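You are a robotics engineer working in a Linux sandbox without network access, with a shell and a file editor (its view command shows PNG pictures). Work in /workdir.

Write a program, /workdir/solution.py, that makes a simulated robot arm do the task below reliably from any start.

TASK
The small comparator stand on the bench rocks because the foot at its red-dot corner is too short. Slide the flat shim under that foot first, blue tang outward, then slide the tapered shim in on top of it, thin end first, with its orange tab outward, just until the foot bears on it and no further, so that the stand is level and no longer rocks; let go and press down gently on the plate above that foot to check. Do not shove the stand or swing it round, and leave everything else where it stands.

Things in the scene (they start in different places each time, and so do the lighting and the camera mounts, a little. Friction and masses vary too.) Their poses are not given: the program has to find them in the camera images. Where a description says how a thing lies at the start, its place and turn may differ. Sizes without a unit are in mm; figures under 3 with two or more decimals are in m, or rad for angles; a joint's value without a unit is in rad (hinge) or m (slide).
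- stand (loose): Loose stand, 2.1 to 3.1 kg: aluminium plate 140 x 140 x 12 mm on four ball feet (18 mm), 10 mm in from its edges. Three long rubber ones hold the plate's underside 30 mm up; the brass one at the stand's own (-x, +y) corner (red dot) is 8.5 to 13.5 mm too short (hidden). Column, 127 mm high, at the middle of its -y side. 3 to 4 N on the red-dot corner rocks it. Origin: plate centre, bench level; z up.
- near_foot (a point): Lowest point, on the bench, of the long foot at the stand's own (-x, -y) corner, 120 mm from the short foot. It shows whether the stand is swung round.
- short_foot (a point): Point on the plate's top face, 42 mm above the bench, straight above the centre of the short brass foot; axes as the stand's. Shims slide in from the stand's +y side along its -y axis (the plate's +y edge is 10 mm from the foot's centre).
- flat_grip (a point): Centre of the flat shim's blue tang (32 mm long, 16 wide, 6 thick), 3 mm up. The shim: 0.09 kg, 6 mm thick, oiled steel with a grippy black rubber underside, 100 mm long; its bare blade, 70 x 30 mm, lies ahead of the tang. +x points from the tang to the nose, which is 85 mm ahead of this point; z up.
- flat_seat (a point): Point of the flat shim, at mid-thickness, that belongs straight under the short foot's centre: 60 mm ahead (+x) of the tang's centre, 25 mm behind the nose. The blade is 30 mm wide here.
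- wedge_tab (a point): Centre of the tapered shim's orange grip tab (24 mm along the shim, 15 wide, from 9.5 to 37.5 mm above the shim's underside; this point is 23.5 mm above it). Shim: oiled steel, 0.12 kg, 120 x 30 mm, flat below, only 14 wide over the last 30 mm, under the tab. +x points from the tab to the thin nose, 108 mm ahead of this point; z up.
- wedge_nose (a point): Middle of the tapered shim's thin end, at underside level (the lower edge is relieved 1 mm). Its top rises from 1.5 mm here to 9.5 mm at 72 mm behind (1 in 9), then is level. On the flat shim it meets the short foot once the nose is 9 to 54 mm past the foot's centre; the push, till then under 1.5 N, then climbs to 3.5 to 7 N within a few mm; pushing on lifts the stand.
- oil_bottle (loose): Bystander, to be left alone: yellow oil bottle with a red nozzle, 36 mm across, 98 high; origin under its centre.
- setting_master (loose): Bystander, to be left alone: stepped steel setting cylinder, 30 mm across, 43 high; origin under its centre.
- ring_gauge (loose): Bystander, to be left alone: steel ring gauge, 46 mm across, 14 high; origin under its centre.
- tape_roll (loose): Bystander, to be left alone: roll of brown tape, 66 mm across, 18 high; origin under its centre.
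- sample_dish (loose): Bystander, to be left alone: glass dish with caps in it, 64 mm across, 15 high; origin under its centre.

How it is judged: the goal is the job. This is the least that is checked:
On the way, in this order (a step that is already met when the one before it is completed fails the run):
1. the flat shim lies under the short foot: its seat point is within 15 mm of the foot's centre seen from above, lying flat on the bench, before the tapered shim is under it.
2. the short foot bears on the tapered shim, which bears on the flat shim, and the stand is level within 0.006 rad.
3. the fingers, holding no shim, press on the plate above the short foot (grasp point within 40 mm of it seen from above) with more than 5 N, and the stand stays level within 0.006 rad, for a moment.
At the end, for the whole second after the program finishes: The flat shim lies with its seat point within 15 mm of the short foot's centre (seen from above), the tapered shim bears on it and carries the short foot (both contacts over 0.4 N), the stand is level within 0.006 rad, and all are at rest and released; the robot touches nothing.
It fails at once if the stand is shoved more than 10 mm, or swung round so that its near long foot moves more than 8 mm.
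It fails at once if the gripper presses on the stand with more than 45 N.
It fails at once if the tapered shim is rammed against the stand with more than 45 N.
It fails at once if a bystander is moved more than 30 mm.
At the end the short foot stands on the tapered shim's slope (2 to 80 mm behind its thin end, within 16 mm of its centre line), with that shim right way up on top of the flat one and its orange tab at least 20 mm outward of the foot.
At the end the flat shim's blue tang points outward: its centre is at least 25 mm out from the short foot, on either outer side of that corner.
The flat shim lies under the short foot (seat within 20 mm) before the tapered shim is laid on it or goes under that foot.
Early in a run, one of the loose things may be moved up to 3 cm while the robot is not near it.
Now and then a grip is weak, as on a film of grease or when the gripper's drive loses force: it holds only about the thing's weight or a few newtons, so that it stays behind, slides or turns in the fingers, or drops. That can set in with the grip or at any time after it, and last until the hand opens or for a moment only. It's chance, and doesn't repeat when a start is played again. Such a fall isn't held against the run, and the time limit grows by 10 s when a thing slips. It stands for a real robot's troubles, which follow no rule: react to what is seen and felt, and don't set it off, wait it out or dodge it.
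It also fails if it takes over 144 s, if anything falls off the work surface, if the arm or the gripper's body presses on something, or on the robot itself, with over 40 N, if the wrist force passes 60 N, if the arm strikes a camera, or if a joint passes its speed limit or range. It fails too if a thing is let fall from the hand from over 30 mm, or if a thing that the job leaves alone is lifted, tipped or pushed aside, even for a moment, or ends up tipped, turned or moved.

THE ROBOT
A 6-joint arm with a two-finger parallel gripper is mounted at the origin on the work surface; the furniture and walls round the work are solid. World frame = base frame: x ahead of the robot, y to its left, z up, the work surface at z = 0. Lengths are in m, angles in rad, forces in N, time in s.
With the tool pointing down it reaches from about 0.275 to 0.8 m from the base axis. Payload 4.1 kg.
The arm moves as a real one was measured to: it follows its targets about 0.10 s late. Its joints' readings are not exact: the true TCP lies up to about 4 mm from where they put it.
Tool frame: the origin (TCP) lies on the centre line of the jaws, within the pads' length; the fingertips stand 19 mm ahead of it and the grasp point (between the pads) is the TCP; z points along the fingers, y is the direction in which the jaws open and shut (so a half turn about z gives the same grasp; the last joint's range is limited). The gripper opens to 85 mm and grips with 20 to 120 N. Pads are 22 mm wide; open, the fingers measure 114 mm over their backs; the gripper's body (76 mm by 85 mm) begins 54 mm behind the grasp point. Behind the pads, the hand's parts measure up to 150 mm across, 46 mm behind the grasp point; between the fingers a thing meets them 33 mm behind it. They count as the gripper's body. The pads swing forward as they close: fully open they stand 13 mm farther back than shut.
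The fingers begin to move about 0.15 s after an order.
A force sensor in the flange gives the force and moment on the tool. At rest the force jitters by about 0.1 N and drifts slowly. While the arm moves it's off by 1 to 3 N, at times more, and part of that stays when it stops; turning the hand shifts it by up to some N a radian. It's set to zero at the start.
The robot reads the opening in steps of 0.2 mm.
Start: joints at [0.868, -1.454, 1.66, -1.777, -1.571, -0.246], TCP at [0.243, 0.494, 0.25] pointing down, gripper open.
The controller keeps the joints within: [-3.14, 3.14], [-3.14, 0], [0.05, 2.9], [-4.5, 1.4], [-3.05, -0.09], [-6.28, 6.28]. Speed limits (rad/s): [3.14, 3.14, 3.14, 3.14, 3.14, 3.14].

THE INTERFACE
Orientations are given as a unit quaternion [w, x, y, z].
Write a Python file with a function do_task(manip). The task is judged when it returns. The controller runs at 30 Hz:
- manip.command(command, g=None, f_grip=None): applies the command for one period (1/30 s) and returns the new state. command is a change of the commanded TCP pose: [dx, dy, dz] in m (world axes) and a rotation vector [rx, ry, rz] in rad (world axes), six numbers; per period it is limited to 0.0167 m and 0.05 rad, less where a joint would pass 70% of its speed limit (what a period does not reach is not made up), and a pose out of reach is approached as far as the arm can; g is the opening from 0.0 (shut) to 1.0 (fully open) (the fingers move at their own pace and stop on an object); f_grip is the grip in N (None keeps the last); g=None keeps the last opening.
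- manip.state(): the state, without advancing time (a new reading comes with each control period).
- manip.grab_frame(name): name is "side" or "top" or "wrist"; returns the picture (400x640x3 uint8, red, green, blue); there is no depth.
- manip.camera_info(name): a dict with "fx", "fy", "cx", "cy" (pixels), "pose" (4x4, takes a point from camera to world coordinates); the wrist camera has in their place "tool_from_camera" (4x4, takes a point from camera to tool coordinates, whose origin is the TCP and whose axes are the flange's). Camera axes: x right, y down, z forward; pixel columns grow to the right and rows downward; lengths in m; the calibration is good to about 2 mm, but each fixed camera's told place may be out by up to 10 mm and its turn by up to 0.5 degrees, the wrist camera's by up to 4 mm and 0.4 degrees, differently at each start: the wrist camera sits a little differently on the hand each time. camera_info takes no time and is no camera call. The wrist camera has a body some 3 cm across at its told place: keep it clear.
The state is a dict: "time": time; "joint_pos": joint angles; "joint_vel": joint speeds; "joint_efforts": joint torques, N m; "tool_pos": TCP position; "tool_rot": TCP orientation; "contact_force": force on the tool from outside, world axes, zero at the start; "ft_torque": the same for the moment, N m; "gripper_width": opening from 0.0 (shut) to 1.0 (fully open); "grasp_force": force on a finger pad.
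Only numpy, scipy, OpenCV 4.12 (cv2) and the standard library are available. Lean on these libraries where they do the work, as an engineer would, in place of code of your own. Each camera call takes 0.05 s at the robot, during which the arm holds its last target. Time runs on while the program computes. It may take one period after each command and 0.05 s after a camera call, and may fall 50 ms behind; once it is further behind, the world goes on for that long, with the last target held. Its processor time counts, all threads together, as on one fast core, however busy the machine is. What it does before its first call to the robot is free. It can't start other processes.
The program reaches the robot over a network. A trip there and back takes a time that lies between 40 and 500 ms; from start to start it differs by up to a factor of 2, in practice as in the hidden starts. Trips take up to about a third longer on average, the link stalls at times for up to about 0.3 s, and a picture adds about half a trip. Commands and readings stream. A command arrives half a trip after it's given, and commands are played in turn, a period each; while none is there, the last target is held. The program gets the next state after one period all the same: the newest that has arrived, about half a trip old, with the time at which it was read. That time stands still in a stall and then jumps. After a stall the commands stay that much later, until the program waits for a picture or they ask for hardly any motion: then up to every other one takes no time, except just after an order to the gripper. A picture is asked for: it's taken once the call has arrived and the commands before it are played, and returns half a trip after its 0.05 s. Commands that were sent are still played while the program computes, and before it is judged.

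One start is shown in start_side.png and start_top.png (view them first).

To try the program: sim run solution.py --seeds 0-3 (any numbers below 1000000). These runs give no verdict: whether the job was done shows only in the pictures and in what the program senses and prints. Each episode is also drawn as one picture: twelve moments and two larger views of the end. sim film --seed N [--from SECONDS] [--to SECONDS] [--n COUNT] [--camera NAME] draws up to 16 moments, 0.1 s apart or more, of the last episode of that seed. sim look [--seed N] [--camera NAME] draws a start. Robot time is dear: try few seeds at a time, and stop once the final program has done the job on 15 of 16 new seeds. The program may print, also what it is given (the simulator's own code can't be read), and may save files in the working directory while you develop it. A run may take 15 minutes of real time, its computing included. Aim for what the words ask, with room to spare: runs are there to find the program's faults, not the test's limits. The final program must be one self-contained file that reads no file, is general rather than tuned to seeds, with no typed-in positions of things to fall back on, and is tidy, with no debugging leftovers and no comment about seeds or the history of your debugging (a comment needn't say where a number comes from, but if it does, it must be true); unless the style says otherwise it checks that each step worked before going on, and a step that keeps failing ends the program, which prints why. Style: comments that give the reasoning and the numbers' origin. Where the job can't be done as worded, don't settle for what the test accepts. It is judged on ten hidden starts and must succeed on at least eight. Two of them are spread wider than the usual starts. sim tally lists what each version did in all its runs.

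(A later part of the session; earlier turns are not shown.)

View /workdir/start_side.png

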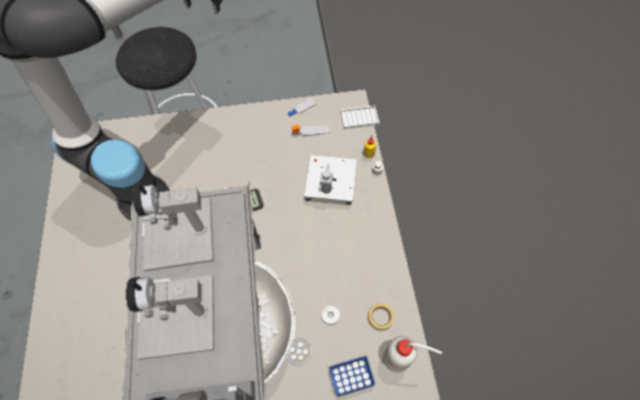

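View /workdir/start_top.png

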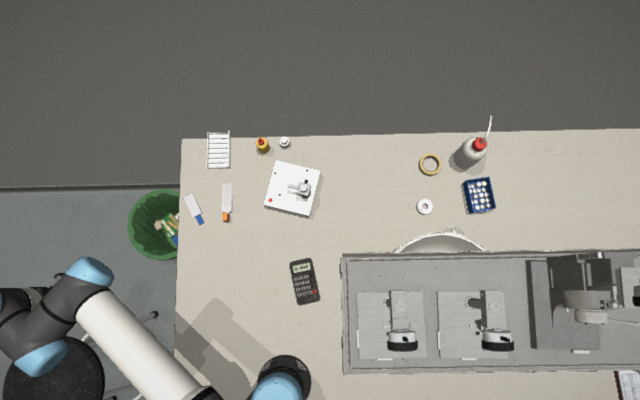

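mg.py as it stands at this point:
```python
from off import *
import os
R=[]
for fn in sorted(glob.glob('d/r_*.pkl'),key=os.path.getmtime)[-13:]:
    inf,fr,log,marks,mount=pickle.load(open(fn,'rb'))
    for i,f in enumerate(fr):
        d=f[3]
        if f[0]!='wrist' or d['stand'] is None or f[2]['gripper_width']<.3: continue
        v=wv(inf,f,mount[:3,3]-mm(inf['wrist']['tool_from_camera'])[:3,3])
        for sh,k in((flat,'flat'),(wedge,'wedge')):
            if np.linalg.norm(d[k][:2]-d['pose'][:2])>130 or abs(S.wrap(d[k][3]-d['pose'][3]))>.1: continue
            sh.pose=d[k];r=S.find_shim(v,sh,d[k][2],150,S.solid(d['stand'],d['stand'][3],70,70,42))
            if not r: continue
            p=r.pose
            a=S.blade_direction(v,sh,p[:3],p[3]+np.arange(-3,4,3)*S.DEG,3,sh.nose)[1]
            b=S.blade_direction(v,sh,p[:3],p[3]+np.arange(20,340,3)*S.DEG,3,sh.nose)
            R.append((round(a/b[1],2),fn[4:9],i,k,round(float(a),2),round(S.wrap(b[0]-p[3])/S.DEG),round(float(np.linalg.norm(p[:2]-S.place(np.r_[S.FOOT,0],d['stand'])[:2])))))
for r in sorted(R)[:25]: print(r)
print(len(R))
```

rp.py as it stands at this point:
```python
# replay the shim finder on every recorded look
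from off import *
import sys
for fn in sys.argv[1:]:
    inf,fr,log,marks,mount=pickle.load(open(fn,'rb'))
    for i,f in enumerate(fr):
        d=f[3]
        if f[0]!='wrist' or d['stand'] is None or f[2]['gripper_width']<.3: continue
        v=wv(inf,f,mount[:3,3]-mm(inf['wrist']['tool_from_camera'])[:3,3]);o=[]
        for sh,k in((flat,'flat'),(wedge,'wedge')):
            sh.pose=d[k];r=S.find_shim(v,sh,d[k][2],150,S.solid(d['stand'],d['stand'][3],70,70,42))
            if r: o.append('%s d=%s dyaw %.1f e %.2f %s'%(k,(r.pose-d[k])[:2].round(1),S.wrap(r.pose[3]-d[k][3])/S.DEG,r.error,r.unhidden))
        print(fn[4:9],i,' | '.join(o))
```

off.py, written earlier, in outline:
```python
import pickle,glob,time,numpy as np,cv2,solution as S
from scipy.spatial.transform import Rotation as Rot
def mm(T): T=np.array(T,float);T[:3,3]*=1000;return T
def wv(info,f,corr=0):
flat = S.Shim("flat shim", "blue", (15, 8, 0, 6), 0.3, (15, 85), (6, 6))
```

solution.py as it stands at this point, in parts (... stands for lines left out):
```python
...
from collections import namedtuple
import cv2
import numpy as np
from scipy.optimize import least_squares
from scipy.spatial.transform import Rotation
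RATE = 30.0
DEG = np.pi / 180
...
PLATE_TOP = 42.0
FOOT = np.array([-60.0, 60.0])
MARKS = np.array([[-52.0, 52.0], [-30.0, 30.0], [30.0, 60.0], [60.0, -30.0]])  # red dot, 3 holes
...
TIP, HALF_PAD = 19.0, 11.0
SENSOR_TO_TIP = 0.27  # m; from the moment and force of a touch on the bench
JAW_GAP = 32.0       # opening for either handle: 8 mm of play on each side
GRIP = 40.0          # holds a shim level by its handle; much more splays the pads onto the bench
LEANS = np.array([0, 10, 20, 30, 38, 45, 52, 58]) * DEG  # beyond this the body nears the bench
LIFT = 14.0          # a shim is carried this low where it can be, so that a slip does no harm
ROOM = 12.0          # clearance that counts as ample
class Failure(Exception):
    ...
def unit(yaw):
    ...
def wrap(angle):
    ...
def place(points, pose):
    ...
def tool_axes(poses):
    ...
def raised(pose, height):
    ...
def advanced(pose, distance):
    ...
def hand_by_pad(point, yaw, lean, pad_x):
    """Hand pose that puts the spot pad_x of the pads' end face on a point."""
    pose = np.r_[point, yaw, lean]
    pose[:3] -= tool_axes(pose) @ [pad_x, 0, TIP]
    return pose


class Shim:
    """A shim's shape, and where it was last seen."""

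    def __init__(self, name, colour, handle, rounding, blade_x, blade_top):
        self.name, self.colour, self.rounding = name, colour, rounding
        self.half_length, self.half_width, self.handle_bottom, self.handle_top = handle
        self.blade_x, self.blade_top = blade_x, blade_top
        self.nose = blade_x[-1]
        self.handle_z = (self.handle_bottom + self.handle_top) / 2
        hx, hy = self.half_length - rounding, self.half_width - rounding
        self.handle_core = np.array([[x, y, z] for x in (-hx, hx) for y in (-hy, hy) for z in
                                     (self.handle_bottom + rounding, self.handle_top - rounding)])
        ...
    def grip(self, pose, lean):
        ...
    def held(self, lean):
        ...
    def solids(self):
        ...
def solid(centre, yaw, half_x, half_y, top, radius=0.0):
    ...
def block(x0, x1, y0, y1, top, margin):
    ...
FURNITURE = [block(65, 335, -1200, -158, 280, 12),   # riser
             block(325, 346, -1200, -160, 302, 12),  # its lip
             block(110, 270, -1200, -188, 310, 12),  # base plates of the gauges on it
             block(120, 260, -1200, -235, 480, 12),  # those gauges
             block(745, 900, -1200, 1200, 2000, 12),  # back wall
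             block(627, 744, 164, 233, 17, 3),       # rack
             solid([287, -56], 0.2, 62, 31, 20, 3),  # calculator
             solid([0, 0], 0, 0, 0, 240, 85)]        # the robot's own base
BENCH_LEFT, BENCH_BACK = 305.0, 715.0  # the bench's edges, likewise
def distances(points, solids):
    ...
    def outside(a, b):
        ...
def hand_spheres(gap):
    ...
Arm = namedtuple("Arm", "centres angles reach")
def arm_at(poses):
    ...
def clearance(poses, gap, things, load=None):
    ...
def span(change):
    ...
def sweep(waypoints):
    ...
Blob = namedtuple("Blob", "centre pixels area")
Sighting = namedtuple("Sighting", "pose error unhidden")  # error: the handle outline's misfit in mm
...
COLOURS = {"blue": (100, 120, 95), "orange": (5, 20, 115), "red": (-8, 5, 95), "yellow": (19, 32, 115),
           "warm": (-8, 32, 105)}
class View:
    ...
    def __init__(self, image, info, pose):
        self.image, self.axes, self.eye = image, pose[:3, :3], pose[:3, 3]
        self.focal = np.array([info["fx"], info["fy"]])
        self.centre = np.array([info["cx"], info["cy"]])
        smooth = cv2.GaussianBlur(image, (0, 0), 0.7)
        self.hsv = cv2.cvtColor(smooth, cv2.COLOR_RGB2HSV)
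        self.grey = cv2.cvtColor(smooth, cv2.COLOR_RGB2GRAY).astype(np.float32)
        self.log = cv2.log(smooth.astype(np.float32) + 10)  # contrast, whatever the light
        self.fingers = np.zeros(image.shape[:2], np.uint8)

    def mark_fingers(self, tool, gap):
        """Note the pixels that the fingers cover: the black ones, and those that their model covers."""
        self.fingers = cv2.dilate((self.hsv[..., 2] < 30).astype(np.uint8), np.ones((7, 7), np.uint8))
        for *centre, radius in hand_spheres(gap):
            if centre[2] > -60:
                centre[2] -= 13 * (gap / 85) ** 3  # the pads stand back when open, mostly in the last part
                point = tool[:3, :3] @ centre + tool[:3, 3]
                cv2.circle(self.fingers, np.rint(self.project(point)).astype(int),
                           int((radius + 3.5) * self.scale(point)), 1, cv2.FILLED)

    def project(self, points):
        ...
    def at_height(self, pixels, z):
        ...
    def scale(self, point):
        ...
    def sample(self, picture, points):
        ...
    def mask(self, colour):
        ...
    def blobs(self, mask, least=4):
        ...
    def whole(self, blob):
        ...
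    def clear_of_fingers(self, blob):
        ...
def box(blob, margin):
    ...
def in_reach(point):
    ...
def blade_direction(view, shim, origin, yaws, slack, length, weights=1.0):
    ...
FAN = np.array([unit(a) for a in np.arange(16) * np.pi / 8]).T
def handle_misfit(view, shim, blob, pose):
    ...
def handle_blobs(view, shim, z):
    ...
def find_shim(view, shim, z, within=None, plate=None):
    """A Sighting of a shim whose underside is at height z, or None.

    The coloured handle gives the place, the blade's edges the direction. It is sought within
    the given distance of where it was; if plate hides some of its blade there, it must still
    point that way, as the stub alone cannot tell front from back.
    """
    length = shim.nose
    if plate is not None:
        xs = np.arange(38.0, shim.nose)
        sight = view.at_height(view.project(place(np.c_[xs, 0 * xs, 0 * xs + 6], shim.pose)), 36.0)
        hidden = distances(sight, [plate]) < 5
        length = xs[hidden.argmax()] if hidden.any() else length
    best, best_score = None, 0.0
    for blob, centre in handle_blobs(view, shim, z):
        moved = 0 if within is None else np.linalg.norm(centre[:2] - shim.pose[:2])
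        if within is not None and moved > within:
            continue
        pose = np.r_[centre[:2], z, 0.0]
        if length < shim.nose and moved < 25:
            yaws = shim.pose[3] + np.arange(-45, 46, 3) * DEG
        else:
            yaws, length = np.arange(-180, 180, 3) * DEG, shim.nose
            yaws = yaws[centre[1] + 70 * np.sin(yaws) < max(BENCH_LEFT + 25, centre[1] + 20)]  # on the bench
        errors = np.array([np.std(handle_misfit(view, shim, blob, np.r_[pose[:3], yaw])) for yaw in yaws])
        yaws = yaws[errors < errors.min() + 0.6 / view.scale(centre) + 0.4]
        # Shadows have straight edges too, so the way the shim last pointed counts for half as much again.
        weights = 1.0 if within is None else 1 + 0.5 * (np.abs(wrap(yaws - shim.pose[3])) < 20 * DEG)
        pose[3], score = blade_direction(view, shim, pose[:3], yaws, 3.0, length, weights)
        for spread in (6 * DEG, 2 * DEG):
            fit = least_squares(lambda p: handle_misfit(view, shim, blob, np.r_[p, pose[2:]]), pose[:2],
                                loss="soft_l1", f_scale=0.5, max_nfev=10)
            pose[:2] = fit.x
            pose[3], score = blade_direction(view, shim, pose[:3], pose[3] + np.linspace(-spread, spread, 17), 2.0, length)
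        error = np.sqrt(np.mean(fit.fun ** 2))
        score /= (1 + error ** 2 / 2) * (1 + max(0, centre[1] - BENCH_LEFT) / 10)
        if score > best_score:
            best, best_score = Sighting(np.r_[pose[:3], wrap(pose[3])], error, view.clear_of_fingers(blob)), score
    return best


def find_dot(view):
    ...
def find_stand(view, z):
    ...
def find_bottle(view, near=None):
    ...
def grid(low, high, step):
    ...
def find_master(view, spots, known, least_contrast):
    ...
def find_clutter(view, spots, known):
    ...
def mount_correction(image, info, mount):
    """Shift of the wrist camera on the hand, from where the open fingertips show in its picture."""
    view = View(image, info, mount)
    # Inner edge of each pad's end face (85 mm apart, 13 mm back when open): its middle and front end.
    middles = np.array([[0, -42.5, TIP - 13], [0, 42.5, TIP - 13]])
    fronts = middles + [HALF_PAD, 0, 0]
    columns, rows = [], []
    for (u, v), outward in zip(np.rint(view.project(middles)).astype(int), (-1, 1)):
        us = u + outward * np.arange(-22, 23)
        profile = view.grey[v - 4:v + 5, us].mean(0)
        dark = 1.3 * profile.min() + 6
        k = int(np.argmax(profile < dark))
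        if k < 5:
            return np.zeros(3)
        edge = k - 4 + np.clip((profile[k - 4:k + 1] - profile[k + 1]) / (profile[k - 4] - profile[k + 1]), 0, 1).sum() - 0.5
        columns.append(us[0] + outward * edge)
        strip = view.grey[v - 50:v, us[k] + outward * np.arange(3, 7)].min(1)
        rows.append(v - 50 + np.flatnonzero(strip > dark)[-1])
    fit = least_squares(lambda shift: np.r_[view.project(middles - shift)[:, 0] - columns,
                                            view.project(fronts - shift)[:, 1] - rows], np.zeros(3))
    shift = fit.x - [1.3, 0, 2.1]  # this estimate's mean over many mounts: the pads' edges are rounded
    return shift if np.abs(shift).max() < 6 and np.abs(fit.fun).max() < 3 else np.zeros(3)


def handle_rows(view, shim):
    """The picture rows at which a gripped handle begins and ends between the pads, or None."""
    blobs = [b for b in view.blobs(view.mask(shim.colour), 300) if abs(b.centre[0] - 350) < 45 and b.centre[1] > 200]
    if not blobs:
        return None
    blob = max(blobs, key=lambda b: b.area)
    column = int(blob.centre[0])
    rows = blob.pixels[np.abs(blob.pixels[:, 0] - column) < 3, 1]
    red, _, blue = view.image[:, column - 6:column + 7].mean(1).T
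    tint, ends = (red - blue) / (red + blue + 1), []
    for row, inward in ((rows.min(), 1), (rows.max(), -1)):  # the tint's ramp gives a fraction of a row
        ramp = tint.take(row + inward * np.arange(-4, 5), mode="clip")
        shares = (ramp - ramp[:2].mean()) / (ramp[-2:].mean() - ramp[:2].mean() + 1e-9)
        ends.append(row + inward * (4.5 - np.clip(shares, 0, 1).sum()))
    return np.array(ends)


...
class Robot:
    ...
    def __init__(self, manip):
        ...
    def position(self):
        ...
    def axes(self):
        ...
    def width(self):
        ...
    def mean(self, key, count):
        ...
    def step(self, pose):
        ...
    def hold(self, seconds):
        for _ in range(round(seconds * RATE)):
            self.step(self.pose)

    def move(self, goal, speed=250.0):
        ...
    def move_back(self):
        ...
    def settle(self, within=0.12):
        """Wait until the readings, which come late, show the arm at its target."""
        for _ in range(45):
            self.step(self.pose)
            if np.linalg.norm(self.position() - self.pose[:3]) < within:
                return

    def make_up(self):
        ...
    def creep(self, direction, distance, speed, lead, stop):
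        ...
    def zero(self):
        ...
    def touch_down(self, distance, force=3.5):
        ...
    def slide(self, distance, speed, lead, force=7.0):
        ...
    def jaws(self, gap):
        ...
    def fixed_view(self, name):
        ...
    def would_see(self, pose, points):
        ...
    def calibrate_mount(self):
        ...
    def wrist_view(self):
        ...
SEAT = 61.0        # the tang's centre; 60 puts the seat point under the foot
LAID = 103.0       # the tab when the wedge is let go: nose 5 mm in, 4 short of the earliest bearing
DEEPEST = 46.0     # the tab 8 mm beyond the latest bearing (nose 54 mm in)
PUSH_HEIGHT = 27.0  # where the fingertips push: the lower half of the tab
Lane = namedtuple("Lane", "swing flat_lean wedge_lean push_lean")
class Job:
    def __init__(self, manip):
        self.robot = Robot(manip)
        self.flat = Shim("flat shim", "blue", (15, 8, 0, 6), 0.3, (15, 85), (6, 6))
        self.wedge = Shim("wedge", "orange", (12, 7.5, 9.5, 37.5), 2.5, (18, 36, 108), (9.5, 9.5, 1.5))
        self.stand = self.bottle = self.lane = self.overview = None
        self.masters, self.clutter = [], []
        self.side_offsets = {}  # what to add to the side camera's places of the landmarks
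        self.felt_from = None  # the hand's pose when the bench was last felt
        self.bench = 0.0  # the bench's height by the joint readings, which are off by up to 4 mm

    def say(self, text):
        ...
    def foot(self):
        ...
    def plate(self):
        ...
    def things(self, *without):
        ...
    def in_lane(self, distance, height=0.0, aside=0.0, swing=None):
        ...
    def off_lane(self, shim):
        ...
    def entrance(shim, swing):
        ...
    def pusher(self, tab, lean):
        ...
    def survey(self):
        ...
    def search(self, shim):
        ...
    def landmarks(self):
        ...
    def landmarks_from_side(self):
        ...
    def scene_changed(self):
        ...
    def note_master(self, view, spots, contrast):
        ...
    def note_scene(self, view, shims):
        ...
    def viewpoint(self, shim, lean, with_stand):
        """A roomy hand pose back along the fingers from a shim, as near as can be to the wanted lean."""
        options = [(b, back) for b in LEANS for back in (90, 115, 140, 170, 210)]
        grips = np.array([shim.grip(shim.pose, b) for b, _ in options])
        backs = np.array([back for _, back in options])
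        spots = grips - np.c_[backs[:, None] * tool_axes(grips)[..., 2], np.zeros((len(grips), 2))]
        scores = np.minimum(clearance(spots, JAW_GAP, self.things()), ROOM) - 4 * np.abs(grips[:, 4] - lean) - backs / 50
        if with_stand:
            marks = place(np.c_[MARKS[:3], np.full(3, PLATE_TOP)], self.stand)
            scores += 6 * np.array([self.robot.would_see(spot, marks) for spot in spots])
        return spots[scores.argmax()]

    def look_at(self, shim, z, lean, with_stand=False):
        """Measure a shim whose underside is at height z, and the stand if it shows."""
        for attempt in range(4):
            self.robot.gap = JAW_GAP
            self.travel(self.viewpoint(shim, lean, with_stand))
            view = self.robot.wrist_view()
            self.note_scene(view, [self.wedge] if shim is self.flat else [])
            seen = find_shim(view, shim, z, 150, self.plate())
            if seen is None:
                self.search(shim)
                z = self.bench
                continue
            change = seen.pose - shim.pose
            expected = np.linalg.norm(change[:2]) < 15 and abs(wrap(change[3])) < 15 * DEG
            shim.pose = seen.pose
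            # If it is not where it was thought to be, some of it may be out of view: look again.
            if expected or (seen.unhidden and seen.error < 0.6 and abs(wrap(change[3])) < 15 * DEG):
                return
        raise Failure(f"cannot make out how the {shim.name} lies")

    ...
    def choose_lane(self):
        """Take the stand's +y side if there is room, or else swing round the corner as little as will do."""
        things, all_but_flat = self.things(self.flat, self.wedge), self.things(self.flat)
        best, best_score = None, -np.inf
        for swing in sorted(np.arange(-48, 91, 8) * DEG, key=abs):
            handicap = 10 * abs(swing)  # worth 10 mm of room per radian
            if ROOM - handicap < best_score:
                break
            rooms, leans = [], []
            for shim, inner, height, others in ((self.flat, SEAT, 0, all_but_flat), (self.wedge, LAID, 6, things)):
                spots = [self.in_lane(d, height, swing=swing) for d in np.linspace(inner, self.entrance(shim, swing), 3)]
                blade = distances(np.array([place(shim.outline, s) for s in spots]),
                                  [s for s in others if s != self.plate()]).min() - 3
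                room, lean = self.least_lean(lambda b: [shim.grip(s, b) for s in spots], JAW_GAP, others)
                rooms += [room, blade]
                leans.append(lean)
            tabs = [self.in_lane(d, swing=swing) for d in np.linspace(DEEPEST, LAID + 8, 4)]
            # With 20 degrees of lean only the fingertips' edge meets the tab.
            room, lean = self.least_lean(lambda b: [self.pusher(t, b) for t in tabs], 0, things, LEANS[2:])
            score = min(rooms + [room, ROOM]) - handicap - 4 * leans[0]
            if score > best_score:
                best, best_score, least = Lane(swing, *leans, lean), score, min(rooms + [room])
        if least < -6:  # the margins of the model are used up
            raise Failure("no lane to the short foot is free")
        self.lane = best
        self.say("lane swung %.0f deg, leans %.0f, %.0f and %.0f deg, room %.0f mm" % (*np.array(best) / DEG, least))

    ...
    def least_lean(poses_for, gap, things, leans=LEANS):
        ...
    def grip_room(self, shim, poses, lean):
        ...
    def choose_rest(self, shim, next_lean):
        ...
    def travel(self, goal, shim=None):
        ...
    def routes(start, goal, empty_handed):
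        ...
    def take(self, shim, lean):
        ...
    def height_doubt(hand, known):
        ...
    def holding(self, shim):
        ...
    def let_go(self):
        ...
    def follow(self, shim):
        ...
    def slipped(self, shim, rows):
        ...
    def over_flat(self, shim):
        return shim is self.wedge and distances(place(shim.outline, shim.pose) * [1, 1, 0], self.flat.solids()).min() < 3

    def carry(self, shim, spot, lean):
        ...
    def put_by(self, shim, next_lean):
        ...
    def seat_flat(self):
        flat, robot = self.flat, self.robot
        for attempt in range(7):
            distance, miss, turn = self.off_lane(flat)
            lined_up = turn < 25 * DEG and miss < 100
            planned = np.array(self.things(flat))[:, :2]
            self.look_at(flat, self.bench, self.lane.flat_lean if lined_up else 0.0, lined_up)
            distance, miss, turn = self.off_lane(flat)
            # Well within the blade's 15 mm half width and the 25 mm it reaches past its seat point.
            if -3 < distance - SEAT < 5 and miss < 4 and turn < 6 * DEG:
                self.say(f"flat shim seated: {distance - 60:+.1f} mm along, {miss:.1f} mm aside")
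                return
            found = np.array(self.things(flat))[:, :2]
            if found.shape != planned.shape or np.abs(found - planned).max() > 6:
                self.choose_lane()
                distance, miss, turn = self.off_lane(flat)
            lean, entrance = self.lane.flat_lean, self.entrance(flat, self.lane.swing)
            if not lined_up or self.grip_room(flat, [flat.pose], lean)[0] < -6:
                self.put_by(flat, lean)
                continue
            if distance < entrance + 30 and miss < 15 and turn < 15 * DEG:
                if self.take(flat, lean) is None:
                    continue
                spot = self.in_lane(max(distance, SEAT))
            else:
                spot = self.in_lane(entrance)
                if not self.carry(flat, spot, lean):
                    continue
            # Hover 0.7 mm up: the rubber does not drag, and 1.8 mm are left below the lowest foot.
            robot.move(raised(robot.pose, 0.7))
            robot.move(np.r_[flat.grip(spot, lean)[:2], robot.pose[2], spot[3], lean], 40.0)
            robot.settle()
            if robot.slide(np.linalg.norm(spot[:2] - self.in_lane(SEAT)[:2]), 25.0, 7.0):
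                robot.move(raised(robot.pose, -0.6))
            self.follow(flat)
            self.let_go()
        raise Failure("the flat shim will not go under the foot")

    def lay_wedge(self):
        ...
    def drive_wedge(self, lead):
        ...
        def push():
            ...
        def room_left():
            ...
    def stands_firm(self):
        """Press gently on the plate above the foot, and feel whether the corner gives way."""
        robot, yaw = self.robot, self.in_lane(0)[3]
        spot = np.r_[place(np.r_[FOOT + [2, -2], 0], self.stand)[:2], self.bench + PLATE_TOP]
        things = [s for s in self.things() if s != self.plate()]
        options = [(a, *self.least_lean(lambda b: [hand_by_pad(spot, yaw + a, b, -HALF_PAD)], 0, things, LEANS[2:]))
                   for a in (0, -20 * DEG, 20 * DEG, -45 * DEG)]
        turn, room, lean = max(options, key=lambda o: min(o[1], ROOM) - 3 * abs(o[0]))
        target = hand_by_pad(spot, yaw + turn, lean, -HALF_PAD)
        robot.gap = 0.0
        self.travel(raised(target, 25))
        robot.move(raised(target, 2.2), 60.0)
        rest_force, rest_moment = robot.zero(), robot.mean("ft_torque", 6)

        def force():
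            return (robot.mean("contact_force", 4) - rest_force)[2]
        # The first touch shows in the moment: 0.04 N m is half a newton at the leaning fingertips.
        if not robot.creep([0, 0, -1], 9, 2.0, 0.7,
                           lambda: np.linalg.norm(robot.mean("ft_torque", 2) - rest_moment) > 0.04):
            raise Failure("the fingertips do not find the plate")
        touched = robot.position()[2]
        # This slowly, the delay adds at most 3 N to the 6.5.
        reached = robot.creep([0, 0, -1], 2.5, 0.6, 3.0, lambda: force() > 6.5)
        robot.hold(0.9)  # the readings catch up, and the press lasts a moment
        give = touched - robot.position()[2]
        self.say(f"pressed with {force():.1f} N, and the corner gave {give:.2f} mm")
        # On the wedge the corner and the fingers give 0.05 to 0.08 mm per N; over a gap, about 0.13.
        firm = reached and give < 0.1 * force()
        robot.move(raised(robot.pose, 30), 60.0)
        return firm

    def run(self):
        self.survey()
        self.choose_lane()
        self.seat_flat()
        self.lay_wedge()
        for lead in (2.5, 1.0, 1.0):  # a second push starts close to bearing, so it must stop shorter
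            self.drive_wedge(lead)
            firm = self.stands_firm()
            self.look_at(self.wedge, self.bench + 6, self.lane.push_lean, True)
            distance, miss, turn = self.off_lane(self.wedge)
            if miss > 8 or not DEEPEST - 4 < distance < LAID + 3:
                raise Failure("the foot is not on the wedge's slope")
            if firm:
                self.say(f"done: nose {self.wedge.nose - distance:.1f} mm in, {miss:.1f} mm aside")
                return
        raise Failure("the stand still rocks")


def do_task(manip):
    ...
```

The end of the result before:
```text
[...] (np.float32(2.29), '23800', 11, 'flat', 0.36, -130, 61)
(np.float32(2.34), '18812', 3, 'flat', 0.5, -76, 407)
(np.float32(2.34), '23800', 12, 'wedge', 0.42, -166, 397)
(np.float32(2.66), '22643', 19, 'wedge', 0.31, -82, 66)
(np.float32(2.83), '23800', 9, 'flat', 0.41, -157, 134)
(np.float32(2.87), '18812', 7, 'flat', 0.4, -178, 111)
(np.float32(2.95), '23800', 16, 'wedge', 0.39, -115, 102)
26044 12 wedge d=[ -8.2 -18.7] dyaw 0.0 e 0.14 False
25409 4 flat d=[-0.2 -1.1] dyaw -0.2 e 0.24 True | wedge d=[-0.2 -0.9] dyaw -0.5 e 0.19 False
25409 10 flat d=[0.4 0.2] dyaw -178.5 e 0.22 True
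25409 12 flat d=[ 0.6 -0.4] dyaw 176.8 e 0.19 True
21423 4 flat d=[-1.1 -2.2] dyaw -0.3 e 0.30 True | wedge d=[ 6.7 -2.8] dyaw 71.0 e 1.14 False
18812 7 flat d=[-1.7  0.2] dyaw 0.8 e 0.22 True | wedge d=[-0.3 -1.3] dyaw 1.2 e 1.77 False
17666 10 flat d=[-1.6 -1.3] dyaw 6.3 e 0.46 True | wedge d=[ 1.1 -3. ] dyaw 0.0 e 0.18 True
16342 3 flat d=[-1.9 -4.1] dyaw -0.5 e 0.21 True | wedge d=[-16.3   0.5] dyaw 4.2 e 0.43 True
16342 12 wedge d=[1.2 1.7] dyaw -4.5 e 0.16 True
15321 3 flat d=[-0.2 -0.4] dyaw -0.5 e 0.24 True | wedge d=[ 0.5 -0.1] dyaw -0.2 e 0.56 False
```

```bash
cd /workdir && python3 - <<'E'
s=open('solution.py').read()
def rep(a,b,n=1):
    global s
    assert s.count(a)==n,(s.count(a),a); s=s.replace(a,b)
rep('''        self.fingers = np.zeros(image.shape[:2], np.uint8)
''','''        # The fingers are mostly black, much darker than any shadow.
        black = cv2.morphologyEx((self.hsv[..., 2] < 30).astype(np.uint8), cv2.MORPH_OPEN, np.ones((3, 3)))
        self.fingers = cv2.dilate(black, np.ones((7, 7)))
''')
rep('''        """Note the pixels that the fingers cover: the black ones, and those that their model covers."""
        self.fingers = cv2.dilate((self.hsv[..., 2] < 30).astype(np.uint8), np.ones((7, 7), np.uint8))
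''','''        """Add the fingers' lit parts, from the hand's model and the tool's 4 x 4 pose."""
''')
rep("            if centre[2] > -60:\n                centre[2] -= 13 * (gap / 85) ** 3  # the pads stand back when open, mostly in the last part\n",
    "            if centre[2] > -60:\n                centre[2] -= 13 * (gap / 85) ** 3  # the pads swing back as they open, 13 mm in all\n")
rep("for attempt in range(","for _ in range(",3)
rep("turn, room, lean = max(options","turn, _, lean = max(options")
rep('''            distance, miss, turn = self.off_lane(self.wedge)
            if miss > 8''','''            distance, miss, _ = self.off_lane(self.wedge)
            if miss > 8''')
rep('''            distance, miss, turn = self.off_lane(flat)
            lined_up''','''            _, miss, turn = self.off_lane(flat)
            lined_up''')
rep('''        self.flat = Shim("flat shim"''','''        # Sizes from the task. The flat shim's blade begins 15 mm ahead of the middle of its tang.
        self.flat = Shim("flat shim"''')
rep('''    """A shim's shape, and where it was last seen."""
''','''    """A shim's shape, and where it was last seen.

    handle is (half length, half width, bottom, top) of the coloured part, whose edges have the radius
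    rounding. The blade is 30 mm wide, and its top is blade_top high at the places blade_x along it.
    """
''')
rep('''            pose[3], score = blade_direction(view, shim, pose[:3], pose[3] + np.linspace(-spread, spread, 17), 2.0, length)
''','''            yaws = pose[3] + np.linspace(-spread, spread, 17)
            pose[3], score = blade_direction(view, shim, pose[:3], yaws, 2.0, length)
''')
rep('''        edge = k - 4 + np.clip((profile[k - 4:k + 1] - profile[k + 1]) / (profile[k - 4] - profile[k + 1]), 0, 1).sum() - 0.5
''','''        shares = (profile[k - 4:k + 1] - profile[k + 1]) / (profile[k - 4] - profile[k + 1])
        edge = k - 4.5 + np.clip(shares, 0, 1).sum()
''')
rep('''    blobs = [b for b in view.blobs(view.mask(shim.colour), 300) if abs(b.centre[0] - 350) < 45 and b.centre[1] > 200]
''','''    # The pads meet near column 350, below row 200.
    blobs = [b for b in view.blobs(view.mask(shim.colour), 300) if abs(b.centre[0] - 350) < 45 and b.centre[1] > 200]
''')
open('solution.py','w').write(s)
E
awk 'length>120{print FILENAME": "FNR": "length}' solution.py; python3 -m pyflakes solution.py 2>&1 | head; python3 mg.py | head -5; python3 rp.py $(ls -t d/r_*.pkl | head -12) | grep -E "False|dyaw -?[0-9]{2}"; python3 off.py | grep -E "missing|no dot|no bottle"; python3 mock2.py | tail -3; sim run --help | head -30
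```

View /workdir/m.png

```text
solution.py: 873: 121
solution.py: 911: 121
solution.py: 1070: 121
(np.float32(0.93), '26044', 17, 'wedge', 0.21, -175, 71)
(np.float32(0.94), '25409', 12, 'flat', 0.13, -76, 109)
(np.float32(1.32), '26044', 11, 'flat', 0.37, -175, 62)
(np.float32(1.51), '25409', 10, 'flat', 0.17, -58, 109)
(np.float32(1.51), '26044', 16, 'wedge', 0.31, -175, 102)
26044 12 wedge d=[ -8.2 -18.7] dyaw 0.0 e 0.14 False
25409 4 flat d=[-0.2 -1.1] dyaw -0.2 e 0.24 True | wedge d=[-0.2 -0.9] dyaw -0.5 e 0.19 False
25409 10 flat d=[0.4 0.2] dyaw -178.5 e 0.22 True
25409 12 flat d=[ 0.6 -0.4] dyaw 176.8 e 0.19 True
21423 4 flat d=[-1.1 -2.2] dyaw -0.3 e 0.30 True | wedge d=[ 6.7 -2.8] dyaw 71.0 e 1.14 False
18812 7 flat d=[-1.7  0.2] dyaw 0.8 e 0.22 True | wedge d=[-0.3 -1.3] dyaw 1.2 e 1.77 False
15321 3 flat d=[-0.2 -0.4] dyaw -0.5 e 0.24 True | wedge d=[ 0.5 -0.1] dyaw -0.2 e 0.56 False
197 [-40.  20.   0.  20.] t 70 cpu 0.3 foot [489. -11.] yaw -12 bottle [677.  90.]; take f 0 room 32; HIGH 30; take f 20 room 9; take w 0 room 38
198 [-32.  58.  52.  58.] t 85 cpu 0.3 foot [ 512. -290.] yaw 24 bottle [681.  92.]; take f 45 room 53; HIGH 30; take f 58 room 39; take w 0 room 35; take w 52 room 20
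199 [40.  0.  0. 20.] t 65 cpu 0.1 foot [582. -61.] yaw -39 bottle [694. 115.]; take f 0 room 77; take f 0 room 24; take w 0 room 21
usage: sim run [-h] [--seeds SEEDS] [--film] program

positional arguments:
  program

options:
  -h, --help     show this help message and exit
  --seeds SEEDS
  --film
```

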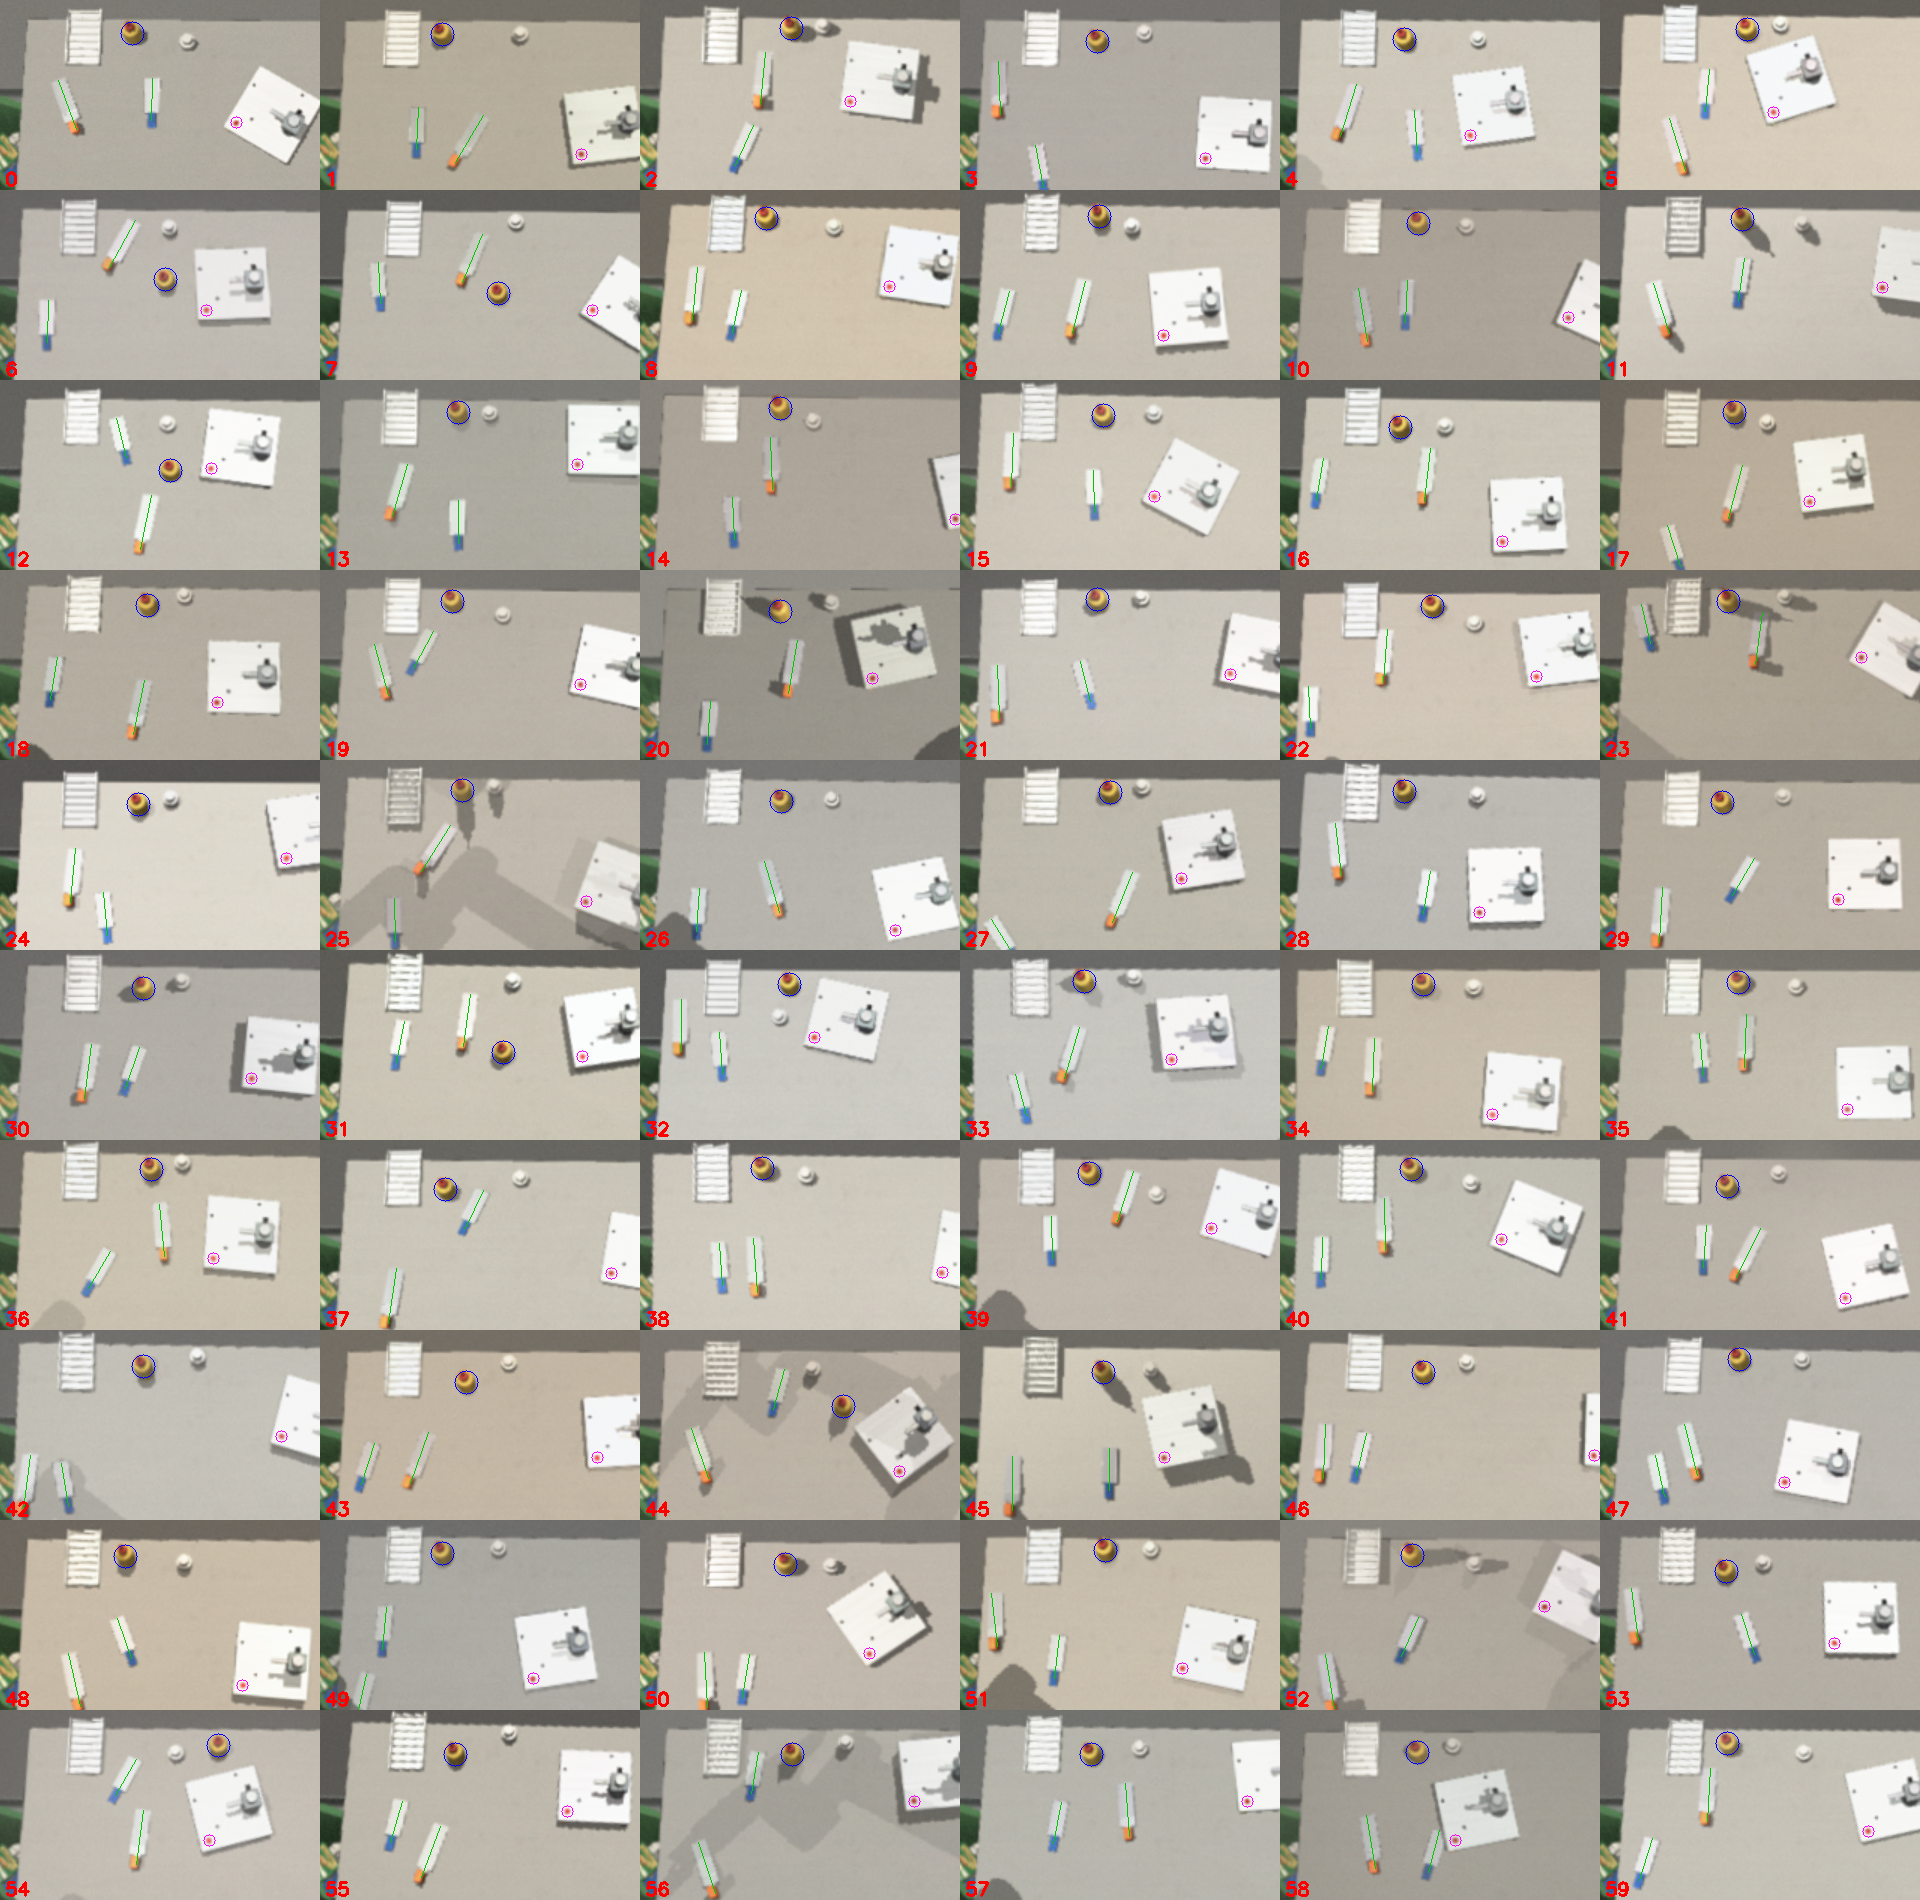

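```bash
cd /workdir && python3 - <<'E'
s=open('solution.py').read()
def rep(a,b,n=1):
    global s
    assert s.count(a)==n,(s.count(a),a); s=s.replace(a,b)
rep('''        scores = np.minimum(clearance(spots, JAW_GAP, self.things()), ROOM) - 4 * np.abs(grips[:, 4] - lean) - backs / 50
''','''        scores = np.minimum(clearance(spots, JAW_GAP, self.things()), ROOM)
        scores -= 4 * np.abs(grips[:, 4] - lean) + backs / 50
''')
rep('''                spots = [self.in_lane(d, height, swing=swing) for d in np.linspace(inner, self.entrance(shim, swing), 3)]
''','''                outer = self.entrance(shim, swing)
                spots = [self.in_lane(d, height, swing=swing) for d in np.linspace(inner, outer, 3)]
''')
rep('''        return shim is self.wedge and distances(place(shim.outline, shim.pose) * [1, 1, 0], self.flat.solids()).min() < 3
''','''        footprint = place(shim.outline, shim.pose) * [1, 1, 0]
        return shim is self.wedge and distances(footprint, self.flat.solids()).min() < 3
''')
open('solution.py','w').write(s)
E
./mkdev.sh; sim run dev.py --seeds 7,31,105
```

```text
seed 7: ran (89.12 s, 0.95 s of it while the program computed)
  peaks (forces smoothed over 0.04 s; joint_speed as a share of its limit): {'wrist_N': 12.26, 'joint_speed': 0.41}
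  printed:
       4.9 s  lane swung -16 deg, leans 20, 10 and 20 deg, room 12 mm
      26.2 s  flat shim put down by the lane
      41.5 s  flat shim seated: +1.0 mm along, 1.7 mm aside
      48.2 s  the wedge has slipped
      52.6 s  flat shim seated: +1.0 mm along, 2.3 mm aside
      72.8 s  wedge laid: nose 5.7 mm in, 1.6 mm aside
      78.6 s  the foot bears: nose 19.0 mm in, push 1.7 N
      85.5 s  pressed with 9.1 N, and the corner gave 0.58 mm
      87.5 s  done: nose 17.4 mm in, 0.7 mm aside
    d/r_29812.pkl mount [0.  1.4 0.8] bench 1.2 stand [ 527.11 -249.83    1.4    -0.58]
seed 31: ran (82.48 s, 0.83 s of it while the program computed)
  peaks (forces smoothed over 0.04 s; joint_speed as a share of its limit): {'wrist_N': 16.27, 'joint_speed': 0.53}
  printed:
       5.0 s  lane swung 24 deg, leans 52, 30 and 38 deg, room 12 mm
      24.7 s  flat shim put down by the lane
      42.2 s  flat shim seated: +0.4 mm along, 0.7 mm aside
      61.3 s  wedge laid: nose 3.7 mm in, 0.9 mm aside
      72.5 s  the foot bears: nose 39.3 mm in, push 1.6 N
      78.9 s  pressed with 9.0 N, and the corner gave 0.68 mm
      80.9 s  done: nose 37.0 mm in, 0.4 mm aside
    d/r_27651.pkl mount [-1.9 -2.6 -0.2] bench -1.2 stand [ 5.9106e+02 -2.0338e+02  1.7500e+00  1.5000e-01]
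seed 105: ran (85.85 s, 0.55 s of it while the program computed)
  peaks (forces smoothed over 0.04 s; joint_speed as a share of its limit): {'wrist_N': 18.01, 'joint_speed': 0.37}
  printed:
       4.7 s  lane swung 0 deg, leans 0, 0 and 20 deg, room 20 mm
      14.7 s  no firm grip on the flat shim: 15.8 mm, 3 N
      30.5 s  flat shim put down by the lane
      46.4 s  flat shim seated: +2.8 mm along, 0.1 mm aside
      67.1 s  wedge laid: nose 6.0 mm in, 0.1 mm aside
      74.2 s  the foot bears: nose 22.8 mm in, push 1.7 N
      82.1 s  pressed with 9.6 N, and the corner gave 0.64 mm
      84.2 s  done: nose 21.1 mm in, 2.0 mm aside
    d/r_28409.pkl mount [-0.9 -3.1  0.1] bench 2.3 stand [ 6.2308e+02 -8.9900e+01  2.2500e+00 -4.0000e-02]
seed 7 drawn, picture: /workdir/pics/film_34_7.png
seed 31 drawn, picture: /workdir/pics/film_34_31.png
seed 105 drawn, picture: /workdir/pics/film_34_105.png
3 run
```

View /workdir/pics/film_34_7.png

```bash
cd /workdir && python3 - <<'E'
from off import *
inf,fr,log,marks,mount=pickle.load(open('d/r_29812.pkl','rb'))
for i,f in enumerate(fr):
    if f[0]=='wrist' and f[2]['gripper_width']<.3:
        v=wv(inf,f);print(i,round(f[2]['time'],1),S.handle_rows(v,flat),S.handle_rows(v,wedge),f[2]['gripper_width']*85,f[2]['grasp_force'],f[3]['pose'])
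o=[]
for fn in ('d/r_29812.pkl','d/r_27651.pkl','d/r_28409.pkl'):
    inf,fr,log,marks,mount=pickle.load(open(fn,'rb'));o.append(np.vstack([fr[-2][1],fr[-1][1]]))
cv2.imwrite('m.png',cv2.convertScaleAbs(np.hstack(o),alpha=1.2)[...,::-1])
E
```

View /workdir/m.png

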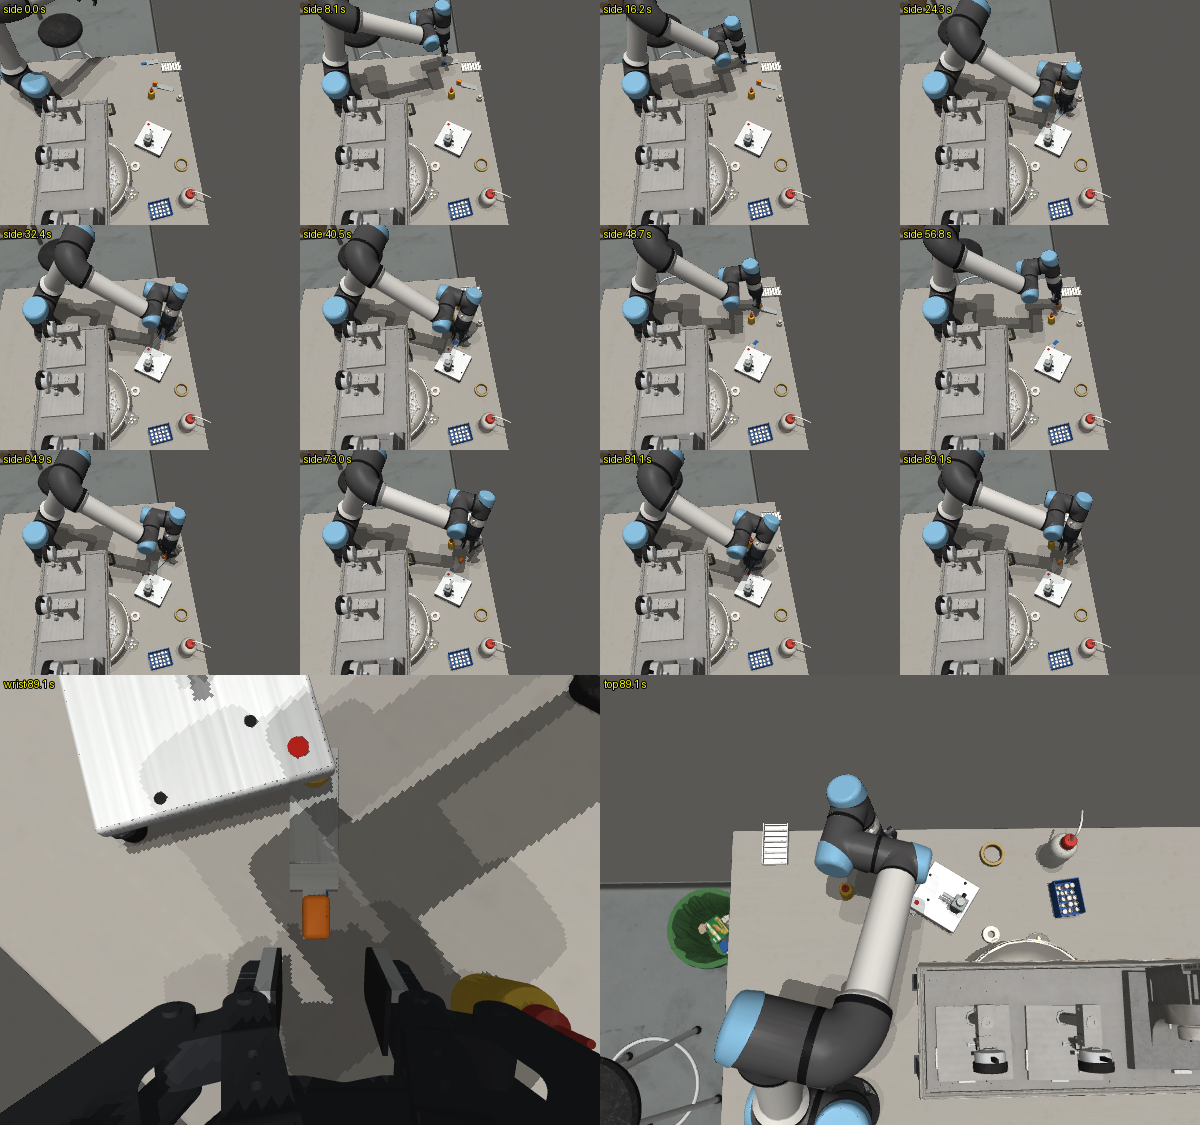

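```text
6 14.8 [224.87 295.33] None 14.137470725995316 39.36581611633301 [525.53 238.84  22.92   0.13   0.17]
7 15.9 [224.65 295.33] None 14.137470725995316 39.01426613330841 [525.53 238.84  36.92   0.13   0.17]
8 20.2 [224.56 295.27] None 14.137470725995316 39.01558578014374 [595.22 -91.29  96.92  -2.43   0.17]
10 34.8 [231.12 303.57] None 13.715456674473067 38.98024499416351 [594.11 -90.62  23.62  -2.41   0.35]
13 47.2 None [243.28 320.46] 14.34847775175644 41.490029096603394 [597.26  86.5   28.71  -0.33   0.17]
14 48.2 None [245.43 318.76] 14.34847775175644 39.71127212047577 [597.26  86.5   42.71  -0.33   0.17]
17 58.3 None [243.91 321.42] 14.34847775175644 40.74054658412933 [596.39  90.87  28.71  -0.38   0.17]
18 59.4 None [243.92 321.5 ] 14.34847775175644 40.53989231586456 [596.39  90.87  42.71  -0.38   0.17]
19 63.0 None [244.1  321.02] 14.34847775175644 40.52482187747955 [612.07 -78.38  78.71  -2.43   0.17]
```

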